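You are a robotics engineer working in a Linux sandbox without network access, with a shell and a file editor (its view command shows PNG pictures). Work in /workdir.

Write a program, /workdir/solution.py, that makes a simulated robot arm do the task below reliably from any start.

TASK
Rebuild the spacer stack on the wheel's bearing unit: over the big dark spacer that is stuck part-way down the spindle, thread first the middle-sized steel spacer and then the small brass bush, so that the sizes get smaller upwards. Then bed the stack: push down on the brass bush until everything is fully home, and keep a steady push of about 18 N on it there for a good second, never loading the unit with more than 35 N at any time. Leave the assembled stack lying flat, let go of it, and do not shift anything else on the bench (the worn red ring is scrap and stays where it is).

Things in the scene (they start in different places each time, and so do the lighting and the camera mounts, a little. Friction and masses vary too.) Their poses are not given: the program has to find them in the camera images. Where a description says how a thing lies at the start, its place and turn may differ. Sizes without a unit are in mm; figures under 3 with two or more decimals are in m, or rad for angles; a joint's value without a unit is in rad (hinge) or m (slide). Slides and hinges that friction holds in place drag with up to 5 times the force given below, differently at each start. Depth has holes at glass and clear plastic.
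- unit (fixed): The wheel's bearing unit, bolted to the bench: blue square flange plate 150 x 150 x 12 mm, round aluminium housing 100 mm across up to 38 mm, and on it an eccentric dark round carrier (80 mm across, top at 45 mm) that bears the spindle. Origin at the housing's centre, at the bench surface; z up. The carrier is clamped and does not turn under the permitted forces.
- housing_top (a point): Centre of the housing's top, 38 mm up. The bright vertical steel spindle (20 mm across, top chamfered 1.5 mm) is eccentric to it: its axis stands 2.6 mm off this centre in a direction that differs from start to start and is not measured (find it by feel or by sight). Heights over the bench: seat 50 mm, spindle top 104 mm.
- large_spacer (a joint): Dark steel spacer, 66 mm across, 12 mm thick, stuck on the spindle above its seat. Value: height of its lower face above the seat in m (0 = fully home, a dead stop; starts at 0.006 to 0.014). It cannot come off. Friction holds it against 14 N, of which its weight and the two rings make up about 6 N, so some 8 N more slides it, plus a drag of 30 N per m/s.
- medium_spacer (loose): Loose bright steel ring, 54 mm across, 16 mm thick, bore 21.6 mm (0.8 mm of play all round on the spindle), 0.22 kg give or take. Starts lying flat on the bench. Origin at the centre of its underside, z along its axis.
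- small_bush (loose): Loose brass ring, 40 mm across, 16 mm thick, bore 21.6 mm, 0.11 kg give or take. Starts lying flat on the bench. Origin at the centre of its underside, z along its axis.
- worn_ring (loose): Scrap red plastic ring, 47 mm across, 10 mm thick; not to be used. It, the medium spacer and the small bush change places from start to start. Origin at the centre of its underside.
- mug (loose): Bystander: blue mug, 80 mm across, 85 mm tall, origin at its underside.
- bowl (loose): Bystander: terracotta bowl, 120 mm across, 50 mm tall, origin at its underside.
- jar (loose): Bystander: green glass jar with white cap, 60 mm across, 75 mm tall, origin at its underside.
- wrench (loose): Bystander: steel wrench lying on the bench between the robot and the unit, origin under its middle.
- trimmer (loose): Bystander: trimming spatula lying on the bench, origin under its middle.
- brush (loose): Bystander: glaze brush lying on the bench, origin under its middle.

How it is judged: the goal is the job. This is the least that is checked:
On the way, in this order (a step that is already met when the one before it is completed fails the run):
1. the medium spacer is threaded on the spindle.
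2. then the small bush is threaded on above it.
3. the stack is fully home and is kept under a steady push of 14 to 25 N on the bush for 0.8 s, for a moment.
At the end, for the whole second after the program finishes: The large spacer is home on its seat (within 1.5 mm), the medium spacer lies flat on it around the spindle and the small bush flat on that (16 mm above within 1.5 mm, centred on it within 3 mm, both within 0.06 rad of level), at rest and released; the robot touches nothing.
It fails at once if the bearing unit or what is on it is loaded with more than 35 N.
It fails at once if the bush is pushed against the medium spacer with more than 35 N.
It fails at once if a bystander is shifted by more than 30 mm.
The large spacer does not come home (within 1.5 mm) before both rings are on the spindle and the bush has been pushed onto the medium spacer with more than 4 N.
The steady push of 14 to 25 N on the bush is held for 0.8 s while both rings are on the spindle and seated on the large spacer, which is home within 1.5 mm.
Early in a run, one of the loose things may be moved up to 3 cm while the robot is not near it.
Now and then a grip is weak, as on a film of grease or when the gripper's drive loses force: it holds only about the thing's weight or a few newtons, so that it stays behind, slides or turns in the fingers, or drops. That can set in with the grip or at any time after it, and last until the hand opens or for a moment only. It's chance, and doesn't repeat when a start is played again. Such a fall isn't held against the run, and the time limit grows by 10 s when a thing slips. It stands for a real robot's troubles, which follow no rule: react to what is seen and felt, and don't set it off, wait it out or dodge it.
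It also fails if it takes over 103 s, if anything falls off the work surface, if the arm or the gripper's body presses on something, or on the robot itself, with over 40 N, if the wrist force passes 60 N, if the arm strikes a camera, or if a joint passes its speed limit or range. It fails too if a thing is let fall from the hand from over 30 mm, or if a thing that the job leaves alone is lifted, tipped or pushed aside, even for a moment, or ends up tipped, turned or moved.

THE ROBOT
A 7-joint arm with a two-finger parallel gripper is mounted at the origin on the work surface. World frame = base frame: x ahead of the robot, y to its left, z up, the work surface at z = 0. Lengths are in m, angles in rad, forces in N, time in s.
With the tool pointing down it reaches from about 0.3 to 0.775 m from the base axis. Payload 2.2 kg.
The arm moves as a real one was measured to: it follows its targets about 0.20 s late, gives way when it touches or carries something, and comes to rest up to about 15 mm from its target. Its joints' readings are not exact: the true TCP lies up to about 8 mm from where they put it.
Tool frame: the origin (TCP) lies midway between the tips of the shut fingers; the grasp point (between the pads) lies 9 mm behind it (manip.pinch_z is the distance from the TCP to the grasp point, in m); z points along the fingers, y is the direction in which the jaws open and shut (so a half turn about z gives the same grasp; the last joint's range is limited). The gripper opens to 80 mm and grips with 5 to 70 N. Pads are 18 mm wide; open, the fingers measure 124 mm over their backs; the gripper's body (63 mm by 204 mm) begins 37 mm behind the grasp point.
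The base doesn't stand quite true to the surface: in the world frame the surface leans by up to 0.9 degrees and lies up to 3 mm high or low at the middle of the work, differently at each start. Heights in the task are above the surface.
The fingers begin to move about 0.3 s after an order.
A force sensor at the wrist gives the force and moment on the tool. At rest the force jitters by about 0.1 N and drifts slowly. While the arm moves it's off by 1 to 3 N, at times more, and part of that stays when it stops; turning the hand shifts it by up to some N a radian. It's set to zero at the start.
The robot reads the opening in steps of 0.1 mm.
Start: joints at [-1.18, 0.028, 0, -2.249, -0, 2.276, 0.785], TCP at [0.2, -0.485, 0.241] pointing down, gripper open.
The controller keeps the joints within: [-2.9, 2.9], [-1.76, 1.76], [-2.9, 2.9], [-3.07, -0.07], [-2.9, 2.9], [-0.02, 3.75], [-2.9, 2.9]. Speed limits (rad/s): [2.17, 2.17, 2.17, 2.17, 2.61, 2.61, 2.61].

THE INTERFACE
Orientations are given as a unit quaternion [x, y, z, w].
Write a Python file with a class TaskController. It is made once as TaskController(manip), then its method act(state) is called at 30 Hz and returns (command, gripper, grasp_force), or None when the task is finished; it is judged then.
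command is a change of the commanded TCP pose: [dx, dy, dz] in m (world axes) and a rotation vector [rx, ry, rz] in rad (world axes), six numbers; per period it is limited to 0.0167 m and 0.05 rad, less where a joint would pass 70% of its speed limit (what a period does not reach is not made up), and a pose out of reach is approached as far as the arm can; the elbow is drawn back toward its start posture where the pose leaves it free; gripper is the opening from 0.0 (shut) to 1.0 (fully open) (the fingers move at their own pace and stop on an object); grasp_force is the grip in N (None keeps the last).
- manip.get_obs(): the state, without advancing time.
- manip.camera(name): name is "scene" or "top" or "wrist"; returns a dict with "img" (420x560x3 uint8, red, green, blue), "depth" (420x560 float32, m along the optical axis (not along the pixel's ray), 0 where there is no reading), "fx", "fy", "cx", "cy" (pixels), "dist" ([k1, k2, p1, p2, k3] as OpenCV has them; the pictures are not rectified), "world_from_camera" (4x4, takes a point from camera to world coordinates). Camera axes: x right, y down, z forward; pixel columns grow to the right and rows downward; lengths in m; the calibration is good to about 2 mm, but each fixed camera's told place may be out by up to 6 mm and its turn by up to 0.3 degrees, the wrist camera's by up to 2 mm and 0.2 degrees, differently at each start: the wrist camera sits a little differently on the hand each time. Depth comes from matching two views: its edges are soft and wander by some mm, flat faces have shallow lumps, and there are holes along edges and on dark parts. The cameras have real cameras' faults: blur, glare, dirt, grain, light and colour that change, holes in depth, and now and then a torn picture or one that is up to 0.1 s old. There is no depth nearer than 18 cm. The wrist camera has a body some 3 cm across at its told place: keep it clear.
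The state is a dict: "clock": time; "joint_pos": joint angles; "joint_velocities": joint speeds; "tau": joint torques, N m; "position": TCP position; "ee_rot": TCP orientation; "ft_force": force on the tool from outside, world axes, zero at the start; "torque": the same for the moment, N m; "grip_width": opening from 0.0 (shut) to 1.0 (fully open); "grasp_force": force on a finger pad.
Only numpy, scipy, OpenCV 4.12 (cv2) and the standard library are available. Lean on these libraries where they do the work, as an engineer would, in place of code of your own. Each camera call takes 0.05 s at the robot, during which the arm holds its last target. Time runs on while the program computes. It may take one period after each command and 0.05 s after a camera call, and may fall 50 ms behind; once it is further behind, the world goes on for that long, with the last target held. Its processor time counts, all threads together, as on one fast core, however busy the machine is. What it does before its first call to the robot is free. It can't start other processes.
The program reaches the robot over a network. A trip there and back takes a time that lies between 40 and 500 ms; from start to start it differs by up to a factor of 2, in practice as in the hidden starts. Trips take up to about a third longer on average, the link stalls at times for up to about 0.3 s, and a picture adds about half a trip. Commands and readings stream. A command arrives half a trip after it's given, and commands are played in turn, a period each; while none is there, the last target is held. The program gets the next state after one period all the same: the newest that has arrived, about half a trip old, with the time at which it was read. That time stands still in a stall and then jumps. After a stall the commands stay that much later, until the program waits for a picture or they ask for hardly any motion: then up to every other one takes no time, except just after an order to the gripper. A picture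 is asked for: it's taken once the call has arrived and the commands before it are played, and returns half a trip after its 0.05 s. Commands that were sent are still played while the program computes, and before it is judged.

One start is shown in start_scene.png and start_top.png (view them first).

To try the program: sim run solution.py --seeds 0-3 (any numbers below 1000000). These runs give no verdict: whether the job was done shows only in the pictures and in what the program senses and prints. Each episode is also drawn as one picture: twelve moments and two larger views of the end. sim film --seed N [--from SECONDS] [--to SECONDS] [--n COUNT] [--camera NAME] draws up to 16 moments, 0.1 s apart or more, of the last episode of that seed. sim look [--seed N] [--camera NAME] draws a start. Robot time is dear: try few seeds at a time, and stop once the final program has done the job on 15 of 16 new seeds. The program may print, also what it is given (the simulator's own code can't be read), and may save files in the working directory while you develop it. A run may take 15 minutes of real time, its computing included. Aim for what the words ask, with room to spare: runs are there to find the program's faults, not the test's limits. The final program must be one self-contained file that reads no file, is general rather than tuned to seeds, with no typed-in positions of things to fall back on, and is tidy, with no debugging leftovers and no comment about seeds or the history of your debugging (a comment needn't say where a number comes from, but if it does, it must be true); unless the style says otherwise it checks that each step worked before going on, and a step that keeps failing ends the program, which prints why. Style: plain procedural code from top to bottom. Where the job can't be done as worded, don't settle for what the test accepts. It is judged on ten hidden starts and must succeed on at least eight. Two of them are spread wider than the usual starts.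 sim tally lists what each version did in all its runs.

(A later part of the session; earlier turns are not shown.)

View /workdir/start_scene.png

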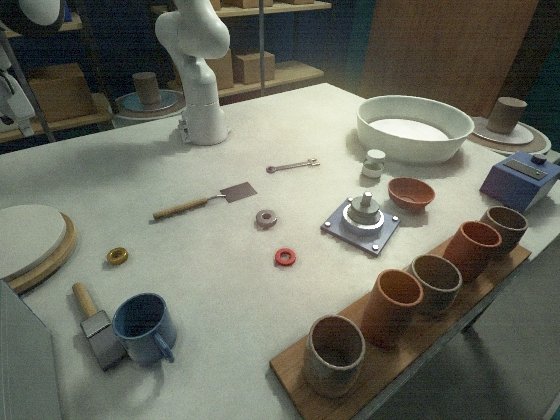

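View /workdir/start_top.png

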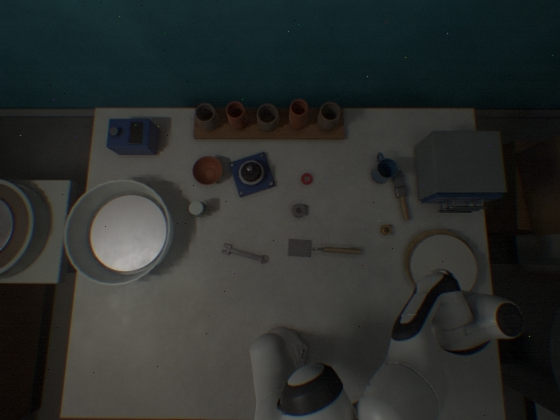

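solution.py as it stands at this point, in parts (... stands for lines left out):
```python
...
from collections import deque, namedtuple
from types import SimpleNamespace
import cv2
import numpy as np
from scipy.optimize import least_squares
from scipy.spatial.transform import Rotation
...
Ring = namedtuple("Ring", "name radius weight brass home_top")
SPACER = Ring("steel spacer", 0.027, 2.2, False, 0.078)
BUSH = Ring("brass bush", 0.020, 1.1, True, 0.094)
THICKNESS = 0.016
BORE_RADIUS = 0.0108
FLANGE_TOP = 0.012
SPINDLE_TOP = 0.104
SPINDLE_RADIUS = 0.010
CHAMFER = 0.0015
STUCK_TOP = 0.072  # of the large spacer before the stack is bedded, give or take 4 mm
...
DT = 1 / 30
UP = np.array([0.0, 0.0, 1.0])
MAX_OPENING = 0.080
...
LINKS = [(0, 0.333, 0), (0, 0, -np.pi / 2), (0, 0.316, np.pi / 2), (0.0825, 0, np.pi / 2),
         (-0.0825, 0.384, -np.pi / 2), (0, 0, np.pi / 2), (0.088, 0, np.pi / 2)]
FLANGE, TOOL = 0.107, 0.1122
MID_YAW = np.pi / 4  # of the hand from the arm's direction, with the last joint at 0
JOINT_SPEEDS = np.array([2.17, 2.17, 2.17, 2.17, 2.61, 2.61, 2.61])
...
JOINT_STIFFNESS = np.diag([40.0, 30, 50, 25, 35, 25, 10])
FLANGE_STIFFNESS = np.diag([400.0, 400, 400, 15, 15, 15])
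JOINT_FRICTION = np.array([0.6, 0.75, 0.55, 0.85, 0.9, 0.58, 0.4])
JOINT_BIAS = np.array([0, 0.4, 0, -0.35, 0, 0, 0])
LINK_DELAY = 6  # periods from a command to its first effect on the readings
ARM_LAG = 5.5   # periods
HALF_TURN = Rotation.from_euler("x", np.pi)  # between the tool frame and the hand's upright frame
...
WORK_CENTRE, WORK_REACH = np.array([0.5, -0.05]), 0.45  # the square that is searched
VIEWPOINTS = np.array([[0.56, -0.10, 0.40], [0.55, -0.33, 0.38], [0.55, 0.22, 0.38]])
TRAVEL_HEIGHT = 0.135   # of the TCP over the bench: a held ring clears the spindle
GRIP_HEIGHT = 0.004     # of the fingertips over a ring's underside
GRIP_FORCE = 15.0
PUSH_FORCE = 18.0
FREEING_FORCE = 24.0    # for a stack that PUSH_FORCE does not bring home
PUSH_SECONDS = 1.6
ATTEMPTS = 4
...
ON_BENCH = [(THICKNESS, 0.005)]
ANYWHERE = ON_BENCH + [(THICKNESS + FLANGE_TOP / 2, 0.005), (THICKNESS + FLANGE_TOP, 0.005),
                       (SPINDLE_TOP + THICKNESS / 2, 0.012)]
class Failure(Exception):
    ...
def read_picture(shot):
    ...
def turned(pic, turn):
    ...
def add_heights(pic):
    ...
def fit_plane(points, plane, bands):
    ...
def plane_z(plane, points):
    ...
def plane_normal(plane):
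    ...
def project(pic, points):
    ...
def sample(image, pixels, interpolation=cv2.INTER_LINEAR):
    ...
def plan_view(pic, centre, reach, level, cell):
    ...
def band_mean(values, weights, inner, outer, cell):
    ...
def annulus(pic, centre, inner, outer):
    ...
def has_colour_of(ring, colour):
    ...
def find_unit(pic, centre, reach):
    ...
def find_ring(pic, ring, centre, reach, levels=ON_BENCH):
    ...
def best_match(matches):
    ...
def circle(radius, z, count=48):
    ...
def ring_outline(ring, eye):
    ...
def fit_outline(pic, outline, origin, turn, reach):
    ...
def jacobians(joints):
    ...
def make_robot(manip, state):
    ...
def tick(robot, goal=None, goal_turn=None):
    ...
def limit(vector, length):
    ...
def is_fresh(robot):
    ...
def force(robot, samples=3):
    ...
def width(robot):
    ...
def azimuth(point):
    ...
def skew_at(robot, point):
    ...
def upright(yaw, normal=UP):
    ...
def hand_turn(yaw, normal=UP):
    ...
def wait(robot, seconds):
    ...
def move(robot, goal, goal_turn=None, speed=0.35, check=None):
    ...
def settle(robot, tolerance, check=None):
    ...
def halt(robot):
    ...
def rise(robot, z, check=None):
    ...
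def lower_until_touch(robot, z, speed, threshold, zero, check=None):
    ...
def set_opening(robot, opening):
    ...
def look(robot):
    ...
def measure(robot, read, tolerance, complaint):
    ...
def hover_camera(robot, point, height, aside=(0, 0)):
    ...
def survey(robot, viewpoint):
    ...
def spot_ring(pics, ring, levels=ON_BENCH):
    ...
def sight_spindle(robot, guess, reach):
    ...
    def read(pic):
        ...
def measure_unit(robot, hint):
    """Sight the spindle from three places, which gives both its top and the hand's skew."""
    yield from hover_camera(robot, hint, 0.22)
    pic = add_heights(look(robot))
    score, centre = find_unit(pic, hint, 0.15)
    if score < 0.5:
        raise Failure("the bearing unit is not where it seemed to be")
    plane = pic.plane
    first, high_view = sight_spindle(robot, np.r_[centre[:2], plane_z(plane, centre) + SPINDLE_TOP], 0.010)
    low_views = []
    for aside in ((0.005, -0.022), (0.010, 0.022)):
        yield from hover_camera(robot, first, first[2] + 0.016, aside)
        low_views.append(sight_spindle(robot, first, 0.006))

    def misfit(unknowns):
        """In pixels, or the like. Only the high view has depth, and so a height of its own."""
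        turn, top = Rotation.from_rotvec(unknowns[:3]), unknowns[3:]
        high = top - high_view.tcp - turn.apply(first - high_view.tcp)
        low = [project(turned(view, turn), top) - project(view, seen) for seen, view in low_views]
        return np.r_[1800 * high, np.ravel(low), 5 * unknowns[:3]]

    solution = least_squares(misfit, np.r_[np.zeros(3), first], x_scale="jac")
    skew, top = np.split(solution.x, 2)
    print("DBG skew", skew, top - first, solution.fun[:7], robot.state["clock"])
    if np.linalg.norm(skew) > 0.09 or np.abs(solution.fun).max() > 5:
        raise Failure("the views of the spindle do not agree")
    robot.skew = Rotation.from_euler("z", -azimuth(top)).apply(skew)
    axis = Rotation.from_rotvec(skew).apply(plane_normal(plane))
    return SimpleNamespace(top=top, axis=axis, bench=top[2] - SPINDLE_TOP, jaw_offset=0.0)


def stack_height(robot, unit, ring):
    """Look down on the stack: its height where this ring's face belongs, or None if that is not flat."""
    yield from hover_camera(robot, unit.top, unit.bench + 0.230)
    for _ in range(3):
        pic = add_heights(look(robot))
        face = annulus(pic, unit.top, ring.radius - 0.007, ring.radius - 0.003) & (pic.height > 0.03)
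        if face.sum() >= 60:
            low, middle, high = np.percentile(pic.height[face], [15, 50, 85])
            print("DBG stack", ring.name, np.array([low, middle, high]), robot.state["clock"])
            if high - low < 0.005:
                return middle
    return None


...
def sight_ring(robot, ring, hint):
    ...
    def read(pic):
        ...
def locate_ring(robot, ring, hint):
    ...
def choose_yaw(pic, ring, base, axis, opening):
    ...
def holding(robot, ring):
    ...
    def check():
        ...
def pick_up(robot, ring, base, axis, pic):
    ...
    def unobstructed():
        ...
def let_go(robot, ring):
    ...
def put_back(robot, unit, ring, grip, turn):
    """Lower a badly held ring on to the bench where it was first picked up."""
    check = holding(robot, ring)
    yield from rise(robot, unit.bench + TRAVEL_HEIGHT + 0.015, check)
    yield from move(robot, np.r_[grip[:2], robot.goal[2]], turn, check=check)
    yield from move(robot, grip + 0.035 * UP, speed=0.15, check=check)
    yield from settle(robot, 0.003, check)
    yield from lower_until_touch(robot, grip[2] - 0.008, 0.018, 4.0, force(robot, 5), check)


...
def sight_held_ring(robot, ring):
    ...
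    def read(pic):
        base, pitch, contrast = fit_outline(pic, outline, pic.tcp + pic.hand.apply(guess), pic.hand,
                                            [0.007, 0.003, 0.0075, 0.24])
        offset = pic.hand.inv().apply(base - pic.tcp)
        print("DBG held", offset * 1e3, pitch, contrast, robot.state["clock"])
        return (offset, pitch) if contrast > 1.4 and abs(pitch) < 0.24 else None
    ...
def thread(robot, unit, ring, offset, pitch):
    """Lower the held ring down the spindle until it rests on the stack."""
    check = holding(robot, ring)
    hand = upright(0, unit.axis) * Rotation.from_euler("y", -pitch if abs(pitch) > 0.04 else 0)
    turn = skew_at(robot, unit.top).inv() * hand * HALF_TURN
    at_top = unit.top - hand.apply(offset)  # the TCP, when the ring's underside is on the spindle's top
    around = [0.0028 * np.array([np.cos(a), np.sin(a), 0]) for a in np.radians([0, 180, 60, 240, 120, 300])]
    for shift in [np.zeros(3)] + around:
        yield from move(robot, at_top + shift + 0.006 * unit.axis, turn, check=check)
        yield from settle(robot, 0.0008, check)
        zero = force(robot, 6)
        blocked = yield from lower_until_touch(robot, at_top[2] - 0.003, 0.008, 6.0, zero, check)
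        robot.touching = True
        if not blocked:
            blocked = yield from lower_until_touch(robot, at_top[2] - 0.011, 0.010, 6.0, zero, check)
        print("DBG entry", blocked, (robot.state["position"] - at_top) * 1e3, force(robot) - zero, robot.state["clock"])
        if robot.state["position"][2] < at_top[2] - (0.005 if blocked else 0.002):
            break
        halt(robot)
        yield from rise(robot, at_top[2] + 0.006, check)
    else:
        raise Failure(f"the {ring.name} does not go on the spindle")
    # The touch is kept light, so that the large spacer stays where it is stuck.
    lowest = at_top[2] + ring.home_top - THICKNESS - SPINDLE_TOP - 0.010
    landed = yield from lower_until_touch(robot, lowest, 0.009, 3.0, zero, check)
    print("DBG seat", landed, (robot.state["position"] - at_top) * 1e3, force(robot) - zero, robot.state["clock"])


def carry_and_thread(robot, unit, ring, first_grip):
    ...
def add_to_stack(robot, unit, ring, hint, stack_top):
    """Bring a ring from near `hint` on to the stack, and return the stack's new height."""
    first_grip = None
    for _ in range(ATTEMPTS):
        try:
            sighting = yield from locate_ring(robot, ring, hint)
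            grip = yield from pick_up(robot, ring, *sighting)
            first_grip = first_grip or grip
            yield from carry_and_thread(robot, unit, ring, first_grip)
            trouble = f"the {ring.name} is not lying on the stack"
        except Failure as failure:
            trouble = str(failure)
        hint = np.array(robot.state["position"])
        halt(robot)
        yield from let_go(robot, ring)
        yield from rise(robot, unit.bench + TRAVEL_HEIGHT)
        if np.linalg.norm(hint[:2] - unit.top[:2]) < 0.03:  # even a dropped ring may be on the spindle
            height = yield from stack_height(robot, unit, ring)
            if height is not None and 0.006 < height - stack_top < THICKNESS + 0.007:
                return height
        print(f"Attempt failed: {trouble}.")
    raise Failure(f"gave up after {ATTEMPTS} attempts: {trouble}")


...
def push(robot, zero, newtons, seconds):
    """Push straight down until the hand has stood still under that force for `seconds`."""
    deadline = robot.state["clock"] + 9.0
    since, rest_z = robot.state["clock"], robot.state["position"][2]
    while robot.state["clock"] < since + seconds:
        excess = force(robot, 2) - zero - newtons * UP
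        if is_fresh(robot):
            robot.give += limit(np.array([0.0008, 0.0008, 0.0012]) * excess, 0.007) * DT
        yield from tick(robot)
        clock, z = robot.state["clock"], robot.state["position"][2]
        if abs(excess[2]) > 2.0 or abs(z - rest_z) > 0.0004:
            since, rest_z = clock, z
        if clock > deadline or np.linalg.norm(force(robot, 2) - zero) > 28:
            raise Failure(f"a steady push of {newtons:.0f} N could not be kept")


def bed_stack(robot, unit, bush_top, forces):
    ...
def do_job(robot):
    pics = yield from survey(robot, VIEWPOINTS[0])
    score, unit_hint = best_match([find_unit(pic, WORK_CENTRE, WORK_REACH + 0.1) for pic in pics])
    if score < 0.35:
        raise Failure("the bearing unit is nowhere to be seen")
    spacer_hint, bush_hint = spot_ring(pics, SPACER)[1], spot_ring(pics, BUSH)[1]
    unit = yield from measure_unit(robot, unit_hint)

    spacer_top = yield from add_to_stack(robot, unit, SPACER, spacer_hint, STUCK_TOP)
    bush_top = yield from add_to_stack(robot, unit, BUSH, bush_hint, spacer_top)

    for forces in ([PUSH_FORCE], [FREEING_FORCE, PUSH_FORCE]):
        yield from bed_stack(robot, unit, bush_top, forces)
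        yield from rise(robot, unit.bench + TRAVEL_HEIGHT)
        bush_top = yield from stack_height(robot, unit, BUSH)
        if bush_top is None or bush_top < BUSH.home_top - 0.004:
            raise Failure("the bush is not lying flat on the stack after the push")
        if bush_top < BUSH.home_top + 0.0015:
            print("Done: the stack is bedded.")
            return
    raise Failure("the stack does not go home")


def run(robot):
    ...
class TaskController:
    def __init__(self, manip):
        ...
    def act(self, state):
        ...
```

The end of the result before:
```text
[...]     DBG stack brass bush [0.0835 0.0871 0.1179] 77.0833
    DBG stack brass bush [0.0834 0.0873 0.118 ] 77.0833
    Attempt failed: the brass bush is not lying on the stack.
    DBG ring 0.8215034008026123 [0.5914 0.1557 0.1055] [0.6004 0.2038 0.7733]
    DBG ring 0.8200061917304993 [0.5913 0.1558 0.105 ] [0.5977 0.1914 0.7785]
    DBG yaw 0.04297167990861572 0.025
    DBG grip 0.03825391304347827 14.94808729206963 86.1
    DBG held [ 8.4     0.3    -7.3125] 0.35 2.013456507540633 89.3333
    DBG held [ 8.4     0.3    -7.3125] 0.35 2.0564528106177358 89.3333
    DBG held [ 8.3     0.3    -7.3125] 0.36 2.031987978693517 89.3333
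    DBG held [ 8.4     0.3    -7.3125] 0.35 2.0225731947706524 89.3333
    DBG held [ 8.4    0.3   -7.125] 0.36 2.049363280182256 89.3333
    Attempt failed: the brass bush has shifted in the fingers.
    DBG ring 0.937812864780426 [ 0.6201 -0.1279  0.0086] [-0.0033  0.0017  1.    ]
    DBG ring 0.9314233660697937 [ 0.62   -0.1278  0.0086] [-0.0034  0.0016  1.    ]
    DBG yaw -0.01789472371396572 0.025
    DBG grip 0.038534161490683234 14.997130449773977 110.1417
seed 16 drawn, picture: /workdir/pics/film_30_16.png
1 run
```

```bash
cd /workdir; python3 - <<'E'
import re
s=open('/workdir/solution.py').read()
def rep(a,b):
    global s
    assert s.count(a)==1,a
    s=s.replace(a,b)
rep("[0.007, 0.003, 0.0075, 0.24]","[0.008, 0.0024, 0.0075, 0.40]")
rep("abs(pitch) < 0.24","abs(pitch) < 0.42")
open('dev/solution_dbg.py','w').write(s)
s=''.join(l for l in s.splitlines(True) if 'DBG' not in l)
rep("landed = yield from lower_until_touch","yield from lower_until_touch")
rep('''< THICKNESS + 0.007:
''','''< THICKNESS + 0.007:
                print(f"The {ring.name} is on; the stack stands {1000 * height:.1f} mm high.")
''')
rep('''            raise Failure(f"a steady push of {newtons:.0f} N could not be kept")
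''','''            raise Failure(f"a steady push of {newtons:.0f} N could not be kept")
    print(f"Held a push of {force(robot)[2] - zero[2]:.1f} N for {seconds} s.")
''')
rep('print("Done: the stack is bedded.")','print(f"Done: the stack is home, {1000 * bush_top:.1f} mm high.")')
rep('''        pic = add_heights(look(robot))
        face''','''        pic = add_heights(look(robot))
        face''')
open('/workdir/solution.py','w').write(s)
E
awk 'length>115' solution.py; sed -n '/^# -* looking/,$p' solution.py
```

```bash
cd /workdir; sim run solution.py --seeds 100-105
```

```text
# ---------------------------------------------------------------- looking

def look(robot):
    """A wrist picture, with the camera's pose corrected for the hand's skew."""
    pic = read_picture(robot.manip.camera("wrist"))
    hand = Rotation.from_matrix(pic.pose[:3, :3]) * robot.camera_turn.inv()
    pic.tcp = pic.pose[:3, 3] - hand.apply(robot.camera_offset)
    skew = skew_at(robot, pic.tcp)
    pic.hand = skew * hand
    return turned(pic, skew)


def measure(robot, read, tolerance, complaint):
    """Take pictures until two agree. `read` makes a tuple led by a point of each, or None."""
    results = []
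    for _ in range(5):
        result = read(look(robot))
        if result is not None:
            if any(np.linalg.norm(result[0] - other[0]) < tolerance for other in results):
                return result
            results.append(result)
    raise Failure(complaint)


def hover_camera(robot, point, height, aside=(0, 0)):
    """Put the camera over a point, or `aside` of it, with the TCP at `height`."""
    place = point[:2] + aside - robot.camera_offset[:2]
    place *= np.clip(np.linalg.norm(place), 0.30, 0.71) / np.linalg.norm(place)
    yield from move(robot, np.r_[place, height], hand_turn(0))
    yield from settle(robot, 0.003)


def survey(robot, viewpoint):
    """Pictures of the work area from all three cameras."""
    yield from move(robot, viewpoint, hand_turn(0))
    yield from settle(robot, 0.004)
    fixed = [read_picture(robot.manip.camera(name)) for name in ("scene", "top")]
    return [add_heights(pic) for pic in fixed + [look(robot)]]


def spot_ring(pics, ring, levels=ON_BENCH):
    return best_match([find_ring(pic, ring, WORK_CENTRE, WORK_REACH, levels) for pic in pics])


def sight_spindle(robot, guess, reach):
    """Where the spindle's top appears at the height of `guess`, and the picture that shows it."""
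    def read(pic):
        rim = circle(SPINDLE_RADIUS - 0.0001, -CHAMFER)
        top, _, contrast = fit_outline(pic, rim, guess, Rotation.identity(), [reach, reach, 0, 0])
        return (top, pic) if contrast > 1.4 else None
    return measure(robot, read, 0.0005, "the spindle's top cannot be made out")


def measure_unit(robot, hint):
    """Sight the spindle from three places, which gives both its top and the hand's skew."""
    yield from hover_camera(robot, hint, 0.22)
    pic = add_heights(look(robot))
    score, centre = find_unit(pic, hint, 0.15)
    if score < 0.5:
        raise Failure("the bearing unit is not where it seemed to be")
    plane = pic.plane
    first, high_view = sight_spindle(robot, np.r_[centre[:2], plane_z(plane, centre) + SPINDLE_TOP], 0.010)
    low_views = []
    for aside in ((0.005, -0.022), (0.010, 0.022)):
        yield from hover_camera(robot, first, first[2] + 0.016, aside)
        low_views.append(sight_spindle(robot, first, 0.006))

    def misfit(unknowns):
        """In pixels, or the like. Only the high view has depth, and so a height of its own."""
        turn, top = Rotation.from_rotvec(unknowns[:3]), unknowns[3:]
        high = top - high_view.tcp - turn.apply(first - high_view.tcp)
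        low = [project(turned(view, turn), top) - project(view, seen) for seen, view in low_views]
        return np.r_[1800 * high, np.ravel(low), 5 * unknowns[:3]]

    solution = least_squares(misfit, np.r_[np.zeros(3), first], x_scale="jac")
    skew, top = np.split(solution.x, 2)
    if np.linalg.norm(skew) > 0.09 or np.abs(solution.fun).max() > 5:
        raise Failure("the views of the spindle do not agree")
    robot.skew = Rotation.from_euler("z", -azimuth(top)).apply(skew)
    axis = Rotation.from_rotvec(skew).apply(plane_normal(plane))
    return SimpleNamespace(top=top, axis=axis, bench=top[2] - SPINDLE_TOP, jaw_offset=0.0)


def stack_height(robot, unit, ring):
    """Look down on the stack: its height where this ring's face belongs, or None if that is not flat."""
    yield from hover_camera(robot, unit.top, unit.bench + 0.230)
    for _ in range(3):
        pic = add_heights(look(robot))
        face = annulus(pic, unit.top, ring.radius - 0.007, ring.radius - 0.003) & (pic.height > 0.03)
        if face.sum() >= 60:
            low, middle, high = np.percentile(pic.height[face], [15, 50, 85])
            if high - low < 0.005:
                return middle
    return None


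# ---------------------------------------------------------------- picking a ring up

def sight_ring(robot, ring, hint):
    """Find a ring near `hint`: the centre of its underside, its axis, and the picture."""
    def read(pic):
        add_heights(pic)
        score, top = find_ring(pic, ring, hint, 0.16)
        if score < 0.75:
            score, top = find_ring(pic, ring, hint, 0.16, ANYWHERE)
        if score < 0.45:
            return None
        face = pic.points[annulus(pic, top, BORE_RADIUS + 0.002, ring.radius - 0.004)]
        plane = fit_plane(face, np.array([0, 0, top[2]]), (0.014, 0.009, 0.005, 0.003, 0.002))
        axis, bench_axis = plane_normal(plane), plane_normal(pic.plane)
        if np.linalg.norm(axis - bench_axis) < 0.12 and plane_z(plane - pic.plane, top) < THICKNESS + 0.003:
            axis, base = bench_axis, np.r_[top[:2], plane_z(pic.plane, top)]
        else:
            base = np.r_[top[:2], plane_z(plane, top)] - THICKNESS * axis
        return base, axis, pic

    yield from hover_camera(robot, hint, 0.27, aside=(0.05, 0))
    return measure(robot, read, 0.003, f"the {ring.name} is not where it was expected")


def locate_ring(robot, ring, hint):
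    """Sight a ring near `hint`, or else wherever a new survey shows it."""
    try:
        return (yield from sight_ring(robot, ring, hint))
    except Failure:
        matches = []
    for viewpoint in VIEWPOINTS:
        matches.append(spot_ring((yield from survey(robot, viewpoint)), ring, ANYWHERE))
        if matches[-1][0] > 0.55:
            break
    score, hint = best_match(matches)
    if score < 0.35:
        raise Failure(f"the {ring.name} is nowhere to be seen")
    return (yield from sight_ring(robot, ring, hint))


def choose_yaw(pic, ring, base, axis, opening):
    """The turn of the hand that keeps it furthest from everything round the ring."""
    cloud = pic.points[::2, ::2][(pic.valid & (cv2.medianBlur(pic.height, 5) > 0.004))[::2, ::2]]
    cloud = upright(0, axis).inv().apply(cloud - base)
    radii = np.hypot(cloud[:, 0], cloud[:, 1])
    cloud = cloud[(radii < 0.16) & (radii > ring.radius + 0.005)]
    # The fingers, the body and the camera as boxes: centre, half sizes, height of the underside.
    jaw = opening / 2 + 0.008
    boxes = [((0, jaw), (0.010, 0.008), 0.0), ((0, -jaw), (0.010, 0.008), 0.0),
             ((0, 0), (0.013, opening / 2 + 0.023), 0.018), ((0, 0), (0.032, 0.102), 0.040),
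             ((0.058, 0.005), (0.028, 0.035), 0.066)]
    options = []
    for yaw in azimuth(base) + MID_YAW + np.linspace(-2.6, 2.6, 53):
        local = upright(yaw).inv().apply(cloud)
        room = 0.025
        for centre, half, underside in boxes:
            outside = np.abs(local[local[:, 2] > underside + 0.003, :2] - centre) - half
            gaps = np.linalg.norm(np.maximum(outside, 0), axis=1) + np.minimum(outside.max(1), 0)
            if len(gaps) > 3:
                room = min(room, np.partition(gaps, 3)[3])  # stray depth points do not count
        options.append((room - 0.003 * abs(yaw), room, yaw))
    _, room, yaw = max(options)
    if room < -0.003:
        raise Failure(f"there is no room for the hand round the {ring.name}")
    return yaw


def holding(robot, ring):
    """A check for moves made with a ring in the hand."""
    def check():
        if abs(width(robot) - 2 * ring.radius) > 0.005:
            raise Failure(f"the {ring.name} slipped out of the fingers")
    return check


def pick_up(robot, ring, base, axis, pic):
    """Grip a ring and lift it. Returns the hand's pose at the grip."""
    robot.opening = 2 * ring.radius + 0.018
    yaw = choose_yaw(pic, ring, base, axis, robot.opening)
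    turn = skew_at(robot, base).inv() * hand_turn(yaw, axis)
    grip = base + GRIP_HEIGHT * axis
    yield from move(robot, grip + 0.115 * axis, turn)
    yield from settle(robot, 0.004)
    zero = force(robot, 5)

    def unobstructed():
        if np.linalg.norm(force(robot) - zero) > 8:
            raise Failure(f"the hand met something on its way down to the {ring.name}")

    yield from move(robot, grip + 0.003 * axis, speed=0.11, check=unobstructed)
    yield from move(robot, grip, check=unobstructed)
    yield from settle(robot, 0.002, unobstructed)
    robot.touching = True
    yield from set_opening(robot, 0.0)
    if abs(width(robot) - 2 * ring.radius) > 0.004:
        raise Failure(f"the fingers did not close on the {ring.name}")
    robot.touching, robot.load = False, ring.weight
    yield from move(robot, grip + (TRAVEL_HEIGHT - GRIP_HEIGHT) * axis, speed=0.25, check=holding(robot, ring))
    return grip, turn


def let_go(robot, ring):
    robot.load = 0.0
    yield from set_opening(robot, 2 * ring.radius + 0.014)


def put_back(robot, unit, ring, grip, turn):
    """Lower a badly held ring on to the bench where it was first picked up."""
    check = holding(robot, ring)
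    yield from rise(robot, unit.bench + TRAVEL_HEIGHT + 0.015, check)
    yield from move(robot, np.r_[grip[:2], robot.goal[2]], turn, check=check)
    yield from move(robot, grip + 0.035 * UP, speed=0.15, check=check)
    yield from settle(robot, 0.003, check)
    yield from lower_until_touch(robot, grip[2] - 0.008, 0.018, 4.0, force(robot, 5), check)


# ---------------------------------------------------------------- threading it

def sight_held_ring(robot, ring):
    """The held ring's underside from the TCP, in the hand's upright frame, and its pitch."""
    guess = -(GRIP_HEIGHT + 0.002) * UP
    outline = ring_outline(ring, robot.camera_offset - guess)

    def read(pic):
        base, pitch, contrast = fit_outline(pic, outline, pic.tcp + pic.hand.apply(guess), pic.hand,
                                            [0.008, 0.0024, 0.0075, 0.40])
        offset = pic.hand.inv().apply(base - pic.tcp)
        return (offset, pitch) if contrast > 1.4 and abs(pitch) < 0.42 else None
    return measure(robot, read, 0.0012, f"the {ring.name} has shifted in the fingers")


def thread(robot, unit, ring, offset, pitch):
    """Lower the held ring down the spindle until it rests on the stack."""
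    check = holding(robot, ring)
    hand = upright(0, unit.axis) * Rotation.from_euler("y", -pitch if abs(pitch) > 0.04 else 0)
    turn = skew_at(robot, unit.top).inv() * hand * HALF_TURN
    at_top = unit.top - hand.apply(offset)  # the TCP, when the ring's underside is on the spindle's top
    around = [0.0028 * np.array([np.cos(a), np.sin(a), 0]) for a in np.radians([0, 180, 60, 240, 120, 300])]
    for shift in [np.zeros(3)] + around:
        yield from move(robot, at_top + shift + 0.006 * unit.axis, turn, check=check)
        yield from settle(robot, 0.0008, check)
        zero = force(robot, 6)
        blocked = yield from lower_until_touch(robot, at_top[2] - 0.003, 0.008, 6.0, zero, check)
        robot.touching = True
        if not blocked:
            blocked = yield from lower_until_touch(robot, at_top[2] - 0.011, 0.010, 6.0, zero, check)
        if robot.state["position"][2] < at_top[2] - (0.005 if blocked else 0.002):
            break
        halt(robot)
        yield from rise(robot, at_top[2] + 0.006, check)
    else:
        raise Failure(f"the {ring.name} does not go on the spindle")
    # The touch is kept light, so that the large spacer stays where it is stuck.
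    lowest = at_top[2] + ring.home_top - THICKNESS - SPINDLE_TOP - 0.010
    yield from lower_until_touch(robot, lowest, 0.009, 3.0, zero, check)


def carry_and_thread(robot, unit, ring, first_grip):
    """Take the held ring to the spindle and down it; failing that, back to the bench."""
    check = holding(robot, ring)
    turn = skew_at(robot, unit.top).inv() * hand_turn(0, unit.axis)
    yield from move(robot, unit.top + 0.027 * unit.axis, turn, 0.30, check)
    yield from settle(robot, 0.003, check)
    try:
        offset, pitch = sight_held_ring(robot, ring)
        unit.jaw_offset = offset[1]
        yield from thread(robot, unit, ring, offset, pitch)
    except Failure:
        yield from tick(robot)
        check()
        yield from put_back(robot, unit, ring, *first_grip)
        raise


def add_to_stack(robot, unit, ring, hint, stack_top):
    """Bring a ring from near `hint` on to the stack, and return the stack's new height."""
    first_grip = None
    for _ in range(ATTEMPTS):
        try:
            sighting = yield from locate_ring(robot, ring, hint)
            grip = yield from pick_up(robot, ring, *sighting)
            first_grip = first_grip or grip
            yield from carry_and_thread(robot, unit, ring, first_grip)
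            trouble = f"the {ring.name} is not lying on the stack"
        except Failure as failure:
            trouble = str(failure)
        hint = np.array(robot.state["position"])
        halt(robot)
        yield from let_go(robot, ring)
        yield from rise(robot, unit.bench + TRAVEL_HEIGHT)
        if np.linalg.norm(hint[:2] - unit.top[:2]) < 0.03:  # even a dropped ring may be on the spindle
            height = yield from stack_height(robot, unit, ring)
            if height is not None and 0.006 < height - stack_top < THICKNESS + 0.007:
                print(f"The {ring.name} is on; the stack stands {1000 * height:.1f} mm high.")
                return height
        print(f"Attempt failed: {trouble}.")
    raise Failure(f"gave up after {ATTEMPTS} attempts: {trouble}")


# ---------------------------------------------------------------- bedding the stack

def push(robot, zero, newtons, seconds):
    """Push straight down until the hand has stood still under that force for `seconds`."""
    deadline = robot.state["clock"] + 9.0
    since, rest_z = robot.state["clock"], robot.state["position"][2]
    while robot.state["clock"] < since + seconds:
        excess = force(robot, 2) - zero - newtons * UP
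        if is_fresh(robot):
            robot.give += limit(np.array([0.0008, 0.0008, 0.0012]) * excess, 0.007) * DT
        yield from tick(robot)
        clock, z = robot.state["clock"], robot.state["position"][2]
        if abs(excess[2]) > 2.0 or abs(z - rest_z) > 0.0004:
            since, rest_z = clock, z
        if clock > deadline or np.linalg.norm(force(robot, 2) - zero) > 28:
            raise Failure(f"a steady push of {newtons:.0f} N could not be kept")
    print(f"Held a push of {force(robot)[2] - zero[2]:.1f} N for {seconds} s.")


def bed_stack(robot, unit, bush_top, forces):
    """Push on the bush with the fingertips astride the spindle, with each of `forces` in turn."""
    robot.opening = 2 * SPINDLE_RADIUS + 0.006
    turn = skew_at(robot, unit.top).inv() * hand_turn(0, unit.axis)
    middle = unit.top - [0, unit.jaw_offset, 0]
    yield from move(robot, np.r_[middle[:2], max(unit.top[2], unit.bench + bush_top) + 0.008], turn)
    yield from set_opening(robot, robot.opening)
    yield from settle(robot, 0.001)
    yield from wait(robot, 0.2)
    zero = force(robot, 6)
    if not (yield from lower_until_touch(robot, unit.bench + BUSH.home_top - 0.012, 0.009, 2.5, zero)):
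        raise Failure("the fingertips did not meet the bush")
    robot.touching = True
    for newtons in forces:
        yield from push(robot, zero, newtons, PUSH_SECONDS if newtons == PUSH_FORCE else 0.4)


# ---------------------------------------------------------------- the job

def do_job(robot):
    pics = yield from survey(robot, VIEWPOINTS[0])
    score, unit_hint = best_match([find_unit(pic, WORK_CENTRE, WORK_REACH + 0.1) for pic in pics])
    if score < 0.35:
        raise Failure("the bearing unit is nowhere to be seen")
    spacer_hint, bush_hint = spot_ring(pics, SPACER)[1], spot_ring(pics, BUSH)[1]
    unit = yield from measure_unit(robot, unit_hint)

    spacer_top = yield from add_to_stack(robot, unit, SPACER, spacer_hint, STUCK_TOP)
    bush_top = yield from add_to_stack(robot, unit, BUSH, bush_hint, spacer_top)

    for forces in ([PUSH_FORCE], [FREEING_FORCE, PUSH_FORCE]):
        yield from bed_stack(robot, unit, bush_top, forces)
        yield from rise(robot, unit.bench + TRAVEL_HEIGHT)
        bush_top = yield from stack_height(robot, unit, BUSH)
        if bush_top is None or bush_top < BUSH.home_top - 0.004:
            raise Failure("the bush is not lying flat on the stack after the push")
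        if bush_top < BUSH.home_top + 0.0015:
            print(f"Done: the stack is home, {1000 * bush_top:.1f} mm high.")
            return
    raise Failure("the stack does not go home")


def run(robot):
    try:
        yield from do_job(robot)
    except Failure as failure:
        print(f"Stopped: {failure}.")
        halt(robot)
        yield from rise(robot, TRAVEL_HEIGHT)


class TaskController:
    def __init__(self, manip):
        self.manip = manip
        self.robot = self.steps = None

    def act(self, state):
        if self.robot is None:
            self.robot = make_robot(self.manip, state)
            self.steps = run(self.robot)
        self.robot.state = state
        return next(self.steps, None)
```

```text
seed 100: ran (66.77 s, 2.11 s of it while the program computed)
  peaks (forces smoothed over 0.04 s; joint_speed as a share of its limit): {'wrist_N': 19.92, 'joint_speed': 0.39}
  printed:
    The steel spacer is on; the stack stands 88.7 mm high.
    The brass bush is on; the stack stands 104.6 mm high.
    Held a push of 18.2 N for 1.6 s.
    Done: the stack is home, 93.9 mm high.
seed 101: ran (66.77 s, 1.92 s of it while the program computed)
  peaks (forces smoothed over 0.04 s; joint_speed as a share of its limit): {'wrist_N': 18.25, 'joint_speed': 0.55}
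  printed:
    The steel spacer is on; the stack stands 91.4 mm high.
    The brass bush is on; the stack stands 107.4 mm high.
    Held a push of 17.3 N for 1.6 s.
    Done: the stack is home, 94.1 mm high.
seed 102: ran (59.78 s, 2.02 s of it while the program computed)
  peaks (forces smoothed over 0.04 s; joint_speed as a share of its limit): {'wrist_N': 19.93, 'joint_speed': 0.5}
  printed:
    The steel spacer is on; the stack stands 87.8 mm high.
    The brass bush is on; the stack stands 103.8 mm high.
    Held a push of 17.6 N for 1.6 s.
    Done: the stack is home, 94.0 mm high.
seed 103: ran (61.08 s, 1.95 s of it while the program computed)
  peaks (forces smoothed over 0.04 s; joint_speed as a share of its limit): {'wrist_N': 18.85, 'joint_speed': 0.51}
  printed:
    The steel spacer is on; the stack stands 84.9 mm high.
    The brass bush is on; the stack stands 100.8 mm high.
    Held a push of 17.1 N for 1.6 s.
    Done: the stack is home, 93.9 mm high.
seed 104: ran (65.22 s, 1.99 s of it while the program computed)
  peaks (forces smoothed over 0.04 s; joint_speed as a share of its limit): {'wrist_N': 18.17, 'joint_speed': 0.37}
  printed:
    The steel spacer is on; the stack stands 89.9 mm high.
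    The brass bush is on; the stack stands 105.9 mm high.
    Held a push of 17.4 N for 1.6 s.
    Done: the stack is home, 93.8 mm high.
seed 105: ran (64.1 s, 1.9 s of it while the program computed)
  peaks (forces smoothed over 0.04 s; joint_speed as a share of its limit): {'wrist_N': 18.23, 'joint_speed': 0.38}
  printed:
    The steel spacer is on; the stack stands 85.7 mm high.
    The brass bush is on; the stack stands 101.7 mm high.
    Held a push of 17.2 N for 1.6 s.
    Done: the stack is home, 94.1 mm high.
seed 100 drawn, picture: /workdir/pics/film_36_100.png
seed 101 drawn, picture: /workdir/pics/film_36_101.png
seed 102 drawn, picture: /workdir/pics/film_36_102.png
seed 103 drawn, picture: /workdir/pics/film_36_103.png
seed 104 drawn, picture: /workdir/pics/film_36_104.png
seed 105 drawn, picture: /workdir/pics/film_36_105.png
6 run
```

```bash
cd /workdir; python3 - <<'E'
s=open('/workdir/solution.py').read()
def rep(a,b):
    global s
    assert s.count(a)==1,a
    s=s.replace(a,b)
rep('["clock"] + 9.0','["clock"] + 13.0')
rep('''    yield from hover_camera(robot, hint, 0.22)
    pic = add_heights(look(robot))
    score, centre = find_unit(pic, hint, 0.15)
    if score < 0.5:
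        raise Failure("the bearing unit is not where it seemed to be")
    plane = pic.plane
''','''    def read(pic):
        score, centre = find_unit(add_heights(pic), hint, 0.15)
        return (centre, pic.plane) if score > 0.4 else None

    yield from hover_camera(robot, hint, 0.22)
    centre, plane = measure(robot, read, 0.009, "the bearing unit is not where it seemed to be")
''')
rep('''"""In pixels, or the like. Only the high view has depth, and so a height of its own."""''','''"""Scaled to pixels. The high view has depth and gives a point; the low views give rays."""''')
rep('''def spot_ring(pics, ring, levels=ON_BENCH):
''','''def spot_ring(pics, ring, levels=ON_BENCH):
    """The best match for a ring in the pictures of a survey."""
''')
rep('''    around = [0.0028''','''    # If the ring lands on the spindle's top, it is lifted and tried again at places round about.
    around = [0.0028''')
open('/workdir/solution.py','w').write(s)
E
cat > dev/injC.py <<'E'
_pu=pick_up;_sh=sight_held_ring
def choose_yaw(*a): return 0.
def pick_up(robot,ring,base,axis,pic):
    return (yield from _pu(robot,ring,base+.002*UP,Rotation.from_euler('y',.28 if ring is SPACER else -.28).apply(axis),pic))
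def sight_held_ring(robot,ring):
    r=_sh(robot,ring);print(r);return r
E
cat solution.py dev/injC.py > dev/try.py; sim run dev/try.py --seeds 9
```

```text
seed 9: ran (66.28 s, 2.02 s of it while the program computed)
  peaks (forces smoothed over 0.04 s; joint_speed as a share of its limit): {'wrist_N': 18.87, 'joint_speed': 0.54}
  printed:
    (array([ 0.0011   , -0.0011   , -0.0084375]), np.float64(-0.26999999999999996))
    The steel spacer is on; the stack stands 91.2 mm high.
    (array([ 0.0006   , -0.0008   , -0.0050625]), np.float64(0.27))
    The brass bush is on; the stack stands 107.3 mm high.
    Held a push of 17.7 N for 1.6 s.
    Done: the stack is home, 93.9 mm high.
seed 9 drawn, picture: /workdir/pics/film_37_9.png
1 run
```

```bash
cd /workdir; md5sum solution.py; sim run solution.py --seeds 200-207 | grep -v drawn
```

```text
cbd791f288a39219620a6d9b62623a2b  solution.py
seed 200: ran (63.54 s, 1.78 s of it while the program computed)
  peaks (forces smoothed over 0.04 s; joint_speed as a share of its limit): {'wrist_N': 18.8, 'joint_speed': 0.55}
  printed:
    The steel spacer is on; the stack stands 86.9 mm high.
    The brass bush is on; the stack stands 102.8 mm high.
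    Held a push of 17.8 N for 1.6 s.
    Done: the stack is home, 94.6 mm high.
seed 201: ran (65.55 s, 1.99 s of it while the program computed)
  peaks (forces smoothed over 0.04 s; joint_speed as a share of its limit): {'wrist_N': 18.76, 'joint_speed': 0.29}
  printed:
    The steel spacer is on; the stack stands 88.1 mm high.
    The brass bush is on; the stack stands 104.0 mm high.
    Held a push of 17.6 N for 1.6 s.
    Done: the stack is home, 93.9 mm high.
seed 202: ran (69.65 s, 1.91 s of it while the program computed)
  peaks (forces smoothed over 0.04 s; joint_speed as a share of its limit): {'wrist_N': 18.14, 'joint_speed': 0.51}
  printed:
    The steel spacer is on; the stack stands 87.6 mm high.
    Attempt failed: the brass bush slipped out of the fingers.
    The brass bush is on; the stack stands 103.6 mm high.
    Held a push of 17.4 N for 1.6 s.
    Done: the stack is home, 94.1 mm high.
seed 203: ran (63.21 s, 2.22 s of it while the program computed)
  peaks (forces smoothed over 0.04 s; joint_speed as a share of its limit): {'wrist_N': 19.35, 'joint_speed': 0.35}
  printed:
    The steel spacer is on; the stack stands 91.1 mm high.
    The brass bush is on; the stack stands 107.0 mm high.
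    Held a push of 18.0 N for 1.6 s.
    Done: the stack is home, 94.1 mm high.
seed 204: ran (68.1 s, 2.04 s of it while the program computed)
  peaks (forces smoothed over 0.04 s; joint_speed as a share of its limit): {'wrist_N': 17.48, 'joint_speed': 0.46}
  printed:
    The steel spacer is on; the stack stands 85.8 mm high.
    The brass bush is on; the stack stands 101.8 mm high.
    Held a push of 17.1 N for 1.6 s.
    Done: the stack is home, 94.1 mm high.
seed 205: ran (64.79 s, 1.97 s of it while the program computed)
  peaks (forces smoothed over 0.04 s; joint_speed as a share of its limit): {'wrist_N': 20.24, 'joint_speed': 0.28}
  printed:
    The steel spacer is on; the stack stands 85.1 mm high.
    The brass bush is on; the stack stands 101.1 mm high.
    Held a push of 18.5 N for 1.6 s.
    Done: the stack is home, 94.0 mm high.
seed 206: ran (69.53 s, 2.0 s of it while the program computed)
  peaks (forces smoothed over 0.04 s; joint_speed as a share of its limit): {'wrist_N': 18.29, 'joint_speed': 0.39}
  printed:
    The steel spacer is on; the stack stands 85.2 mm high.
    The brass bush is on; the stack stands 101.2 mm high.
    Held a push of 17.6 N for 1.6 s.
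    Done: the stack is home, 94.2 mm high.
seed 207: ran (67.41 s, 2.42 s of it while the program computed)
  peaks (forces smoothed over 0.04 s; joint_speed as a share of its limit): {'wrist_N': 18.5, 'joint_speed': 0.32}
  printed:
    The steel spacer is on; the stack stands 87.8 mm high.
    The brass bush is on; the stack stands 103.7 mm high.
    Held a push of 17.4 N for 1.6 s.
    Done: the stack is home, 93.9 mm high.
8 run
```

```bash
cd /workdir; sim run solution.py --seeds 208-215 | grep -v drawn; ls -t pics | head -20
```

```text
seed 208: ran (69.78 s, 2.07 s of it while the program computed)
  peaks (forces smoothed over 0.04 s; joint_speed as a share of its limit): {'wrist_N': 18.4, 'joint_speed': 0.39}
  printed:
    The steel spacer is on; the stack stands 89.1 mm high.
    The brass bush is on; the stack stands 105.1 mm high.
    Held a push of 17.5 N for 1.6 s.
    Done: the stack is home, 94.1 mm high.
seed 209: ran (72.86 s, 1.91 s of it while the program computed)
  peaks (forces smoothed over 0.04 s; joint_speed as a share of its limit): {'wrist_N': 18.28, 'joint_speed': 0.36}
  printed:
    The steel spacer is on; the stack stands 89.4 mm high.
    Attempt failed: the brass bush slipped out of the fingers.
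    The brass bush is on; the stack stands 105.3 mm high.
    Held a push of 17.3 N for 1.6 s.
    Done: the stack is home, 93.4 mm high.
seed 210: ran (65.33 s, 2.46 s of it while the program computed)
  peaks (forces smoothed over 0.04 s; joint_speed as a share of its limit): {'wrist_N': 18.46, 'joint_speed': 0.46}
  printed:
    The steel spacer is on; the stack stands 88.7 mm high.
    The brass bush is on; the stack stands 104.7 mm high.
    Held a push of 17.4 N for 1.6 s.
    Done: the stack is home, 94.2 mm high.
seed 211: ran (63.43 s, 2.02 s of it while the program computed)
  peaks (forces smoothed over 0.04 s; joint_speed as a share of its limit): {'wrist_N': 19.26, 'joint_speed': 0.38}
  printed:
    The steel spacer is on; the stack stands 92.1 mm high.
    The brass bush is on; the stack stands 108.2 mm high.
    Held a push of 18.1 N for 1.6 s.
    Done: the stack is home, 94.2 mm high.
seed 212: ran (61.83 s, 2.03 s of it while the program computed)
  peaks (forces smoothed over 0.04 s; joint_speed as a share of its limit): {'wrist_N': 18.09, 'joint_speed': 0.39}
  printed:
    The steel spacer is on; the stack stands 85.3 mm high.
    The brass bush is on; the stack stands 101.3 mm high.
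    Held a push of 17.3 N for 1.6 s.
    Done: the stack is home, 94.1 mm high.
seed 213: ran (63.53 s, 2.12 s of it while the program computed)
  peaks (forces smoothed over 0.04 s; joint_speed as a share of its limit): {'wrist_N': 18.17, 'joint_speed': 0.27}
  printed:
    The steel spacer is on; the stack stands 90.6 mm high.
    The brass bush is on; the stack stands 106.6 mm high.
    Held a push of 17.3 N for 1.6 s.
    Done: the stack is home, 93.9 mm high.
seed 214: ran (64.84 s, 2.11 s of it while the program computed)
  peaks (forces smoothed over 0.04 s; joint_speed as a share of its limit): {'wrist_N': 19.28, 'joint_speed': 0.34}
  printed:
    The steel spacer is on; the stack stands 90.5 mm high.
    The brass bush is on; the stack stands 106.5 mm high.
    Held a push of 17.8 N for 1.6 s.
    Done: the stack is home, 94.0 mm high.
seed 215: ran (65.51 s, 2.04 s of it while the program computed)
  peaks (forces smoothed over 0.04 s; joint_speed as a share of its limit): {'wrist_N': 19.46, 'joint_speed': 0.34}
  printed:
    The steel spacer is on; the stack stands 84.8 mm high.
    The brass bush is on; the stack stands 100.8 mm high.
    Held a push of 18.2 N for 1.6 s.
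    Done: the stack is home, 94.2 mm high.
8 run
film_53_215.png
film_53_214.png
film_53_213.png
film_53_212.png
film_53_211.png
film_53_210.png
film_53_209.png
film_53_208.png
film_45_207.png
film_45_206.png
film_45_205.png
film_45_204.png
film_45_203.png
film_45_202.png
film_45_201.png
film_45_200.png
film_37_9.png
film_36_105.png
film_36_104.png
film_36_103.png
```

```bash
cd /workdir; for s in $(seq 200 215); do sim film --seed $s --n 2 --camera top; done > dev/films.txt; python3 - <<'E'
import cv2,numpy as np,glob
fs=[l.split()[-1] for l in open('dev/films.txt')];print(cv2.imread(fs[0]).shape,fs[0])
a=[cv2.imread(glob.glob('pics/film_*_%d.png'%s)[0]) for s in range(200,216)]
w=[x[675:960,130:460] for x in a]
cv2.imwrite('dev/v.png',np.vstack([np.hstack(w[i:i+4]) for i in range(0,16,4)]))
cv2.imwrite('dev/v4.png',cv2.imread(fs[2]))
E
sim tally | tail -8
```

View /workdir/dev/v.png

View /workdir/dev/v4.png

```text
(450, 1200, 3) /workdir/pics/part_2_200.png
version 11, dev/try.py: 2 runs, on seeds 12-13; peak wrist force 20 N, highest fall 37 mm, largest shift of a thing to be left alone 0 mm
version 12, dev/try.py: 1 runs, on seeds 14; peak wrist force 19 N, highest fall 31 mm, largest shift of a thing to be left alone 0 mm
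version 13, dev/try.py: 1 runs, on seeds 15; peak wrist force 18 N, highest fall 0 mm, largest shift of a thing to be left alone 0 mm
version 14, dev/try.py: 1 runs, on seeds 16; peak wrist force 27 N, highest fall 25 mm, largest shift of a thing to be left alone 0 mm
version 15, dev/try.py: 1 runs, on seeds 16; peak wrist force 6 N, highest fall 17 mm, largest shift of a thing to be left alone 43 mm
version 16, solution.py: 6 runs, on seeds 100-105; peak wrist force 20 N, highest fall 0 mm, largest shift of a thing to be left alone 0 mm
version 17, dev/try.py: 1 runs, on seeds 9; peak wrist force 19 N, highest fall 0 mm, largest shift of a thing to be left alone 0 mm
version 18, solution.py as it stands: 16 runs, on seeds 200-215; peak wrist force 20 N, highest fall 0 mm, largest shift of a thing to be left alone 0 mm
```

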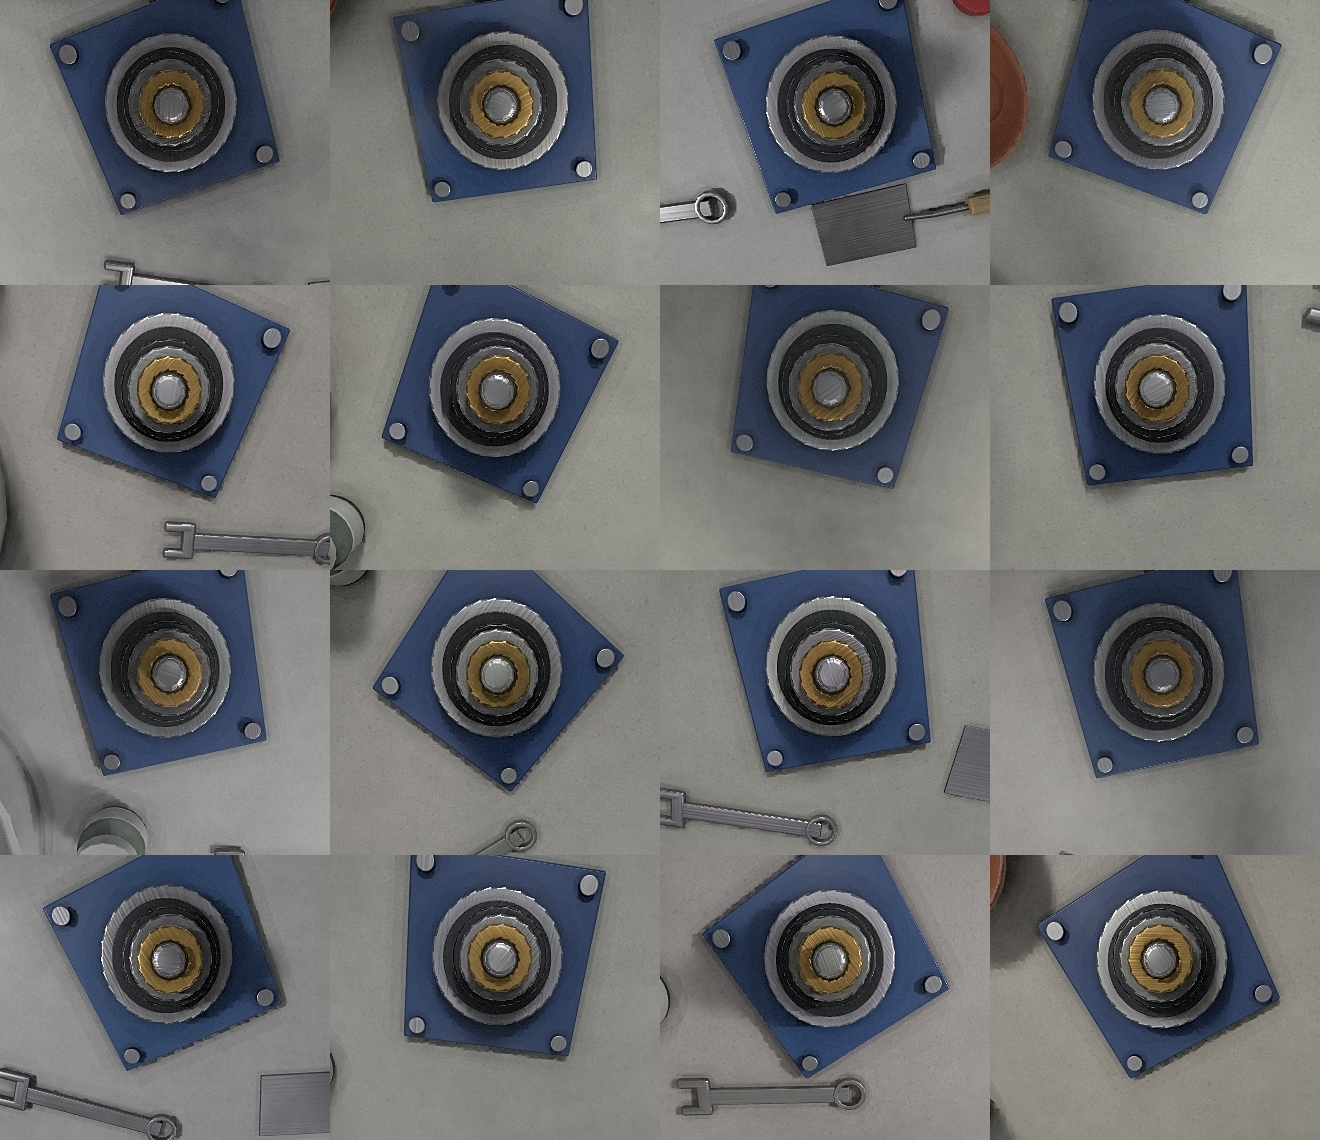

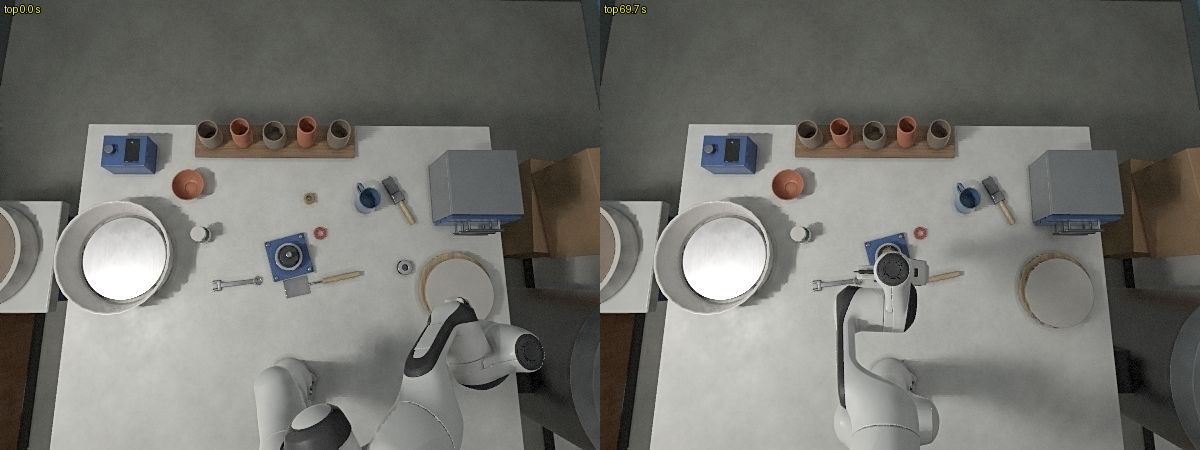

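```bash
cd /workdir; sim tally; sim film --seed 16 --from 24 --to 46 --n 16 --camera scene; md5sum solution.py; grep -nE "DBG|seed|open\(" solution.py
```

```text
versions 1-6: 17 runs
version 7, dev/try.py: 4 runs, on seeds 3-4,6-7; peak wrist force 20 N, highest fall 0 mm, largest shift of a thing to be left alone 0 mm
version 8, dev/try.py: 1 runs, on seeds 10; peak wrist force 20 N, highest fall 1 mm, largest shift of a thing to be left alone 0 mm
version 9, dev/try.py: 1 runs, on seeds 11; peak wrist force 18 N, highest fall 22 mm, largest shift of a thing to be left alone 0 mm
version 10, dev/try.py: 1 runs, on seeds 12; peak wrist force 3 N, highest fall 18 mm, largest shift of a thing to be left alone 0 mm
version 11, dev/try.py: 2 runs, on seeds 12-13; peak wrist force 20 N, highest fall 37 mm, largest shift of a thing to be left alone 0 mm
version 12, dev/try.py: 1 runs, on seeds 14; peak wrist force 19 N, highest fall 31 mm, largest shift of a thing to be left alone 0 mm
version 13, dev/try.py: 1 runs, on seeds 15; peak wrist force 18 N, highest fall 0 mm, largest shift of a thing to be left alone 0 mm
version 14, dev/try.py: 1 runs, on seeds 16; peak wrist force 27 N, highest fall 25 mm, largest shift of a thing to be left alone 0 mm
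version 15, dev/try.py: 1 runs, on seeds 16; peak wrist force 6 N, highest fall 17 mm, largest shift of a thing to be left alone 43 mm
version 16, solution.py: 6 runs, on seeds 100-105; peak wrist force 20 N, highest fall 0 mm, largest shift of a thing to be left alone 0 mm
version 17, dev/try.py: 1 runs, on seeds 9; peak wrist force 19 N, highest fall 0 mm, largest shift of a thing to be left alone 0 mm
version 18, solution.py as it stands: 16 runs, on seeds 200-215; peak wrist force 20 N, highest fall 0 mm, largest shift of a thing to be left alone 0 mm
picture: /workdir/pics/part_18_16.png
cbd791f288a39219620a6d9b62623a2b  solution.py
```

View /workdir/pics/part_18_16.png

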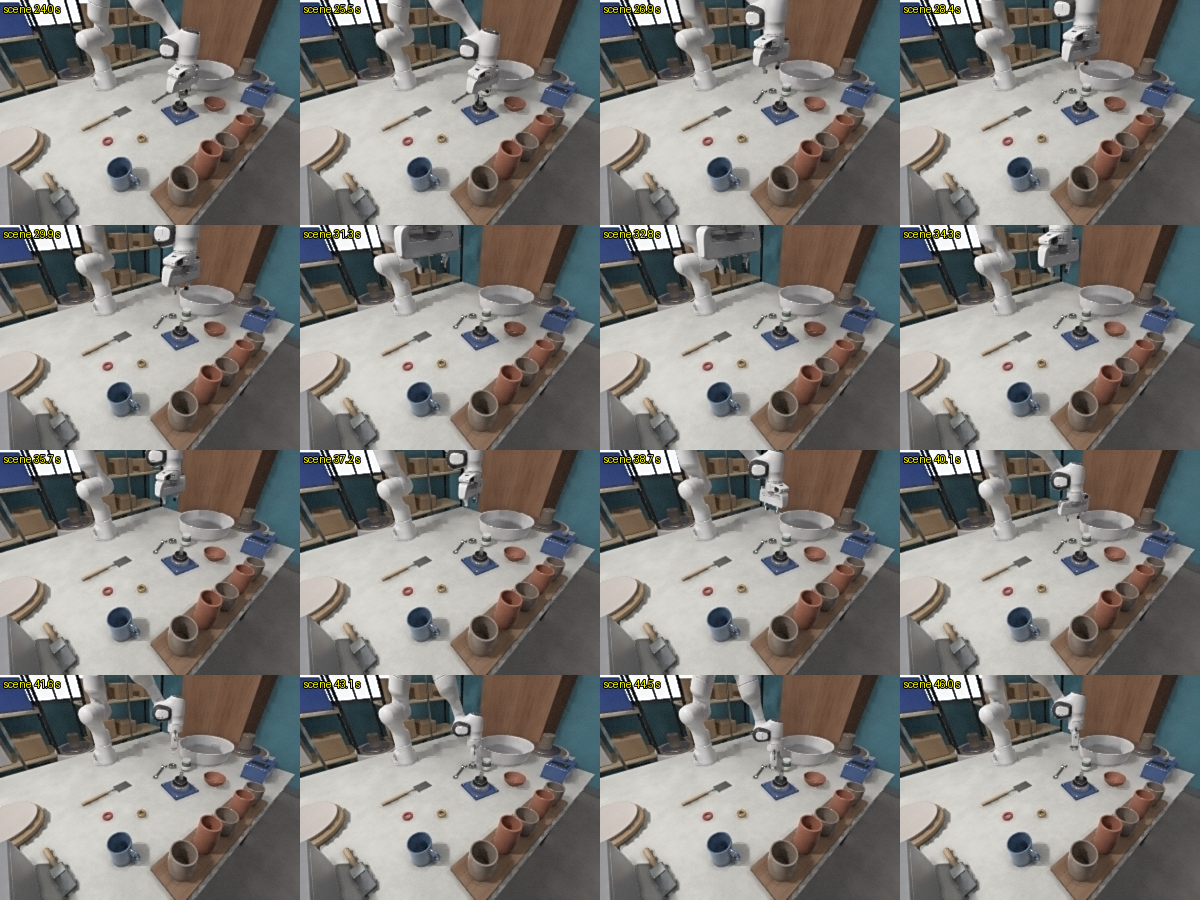

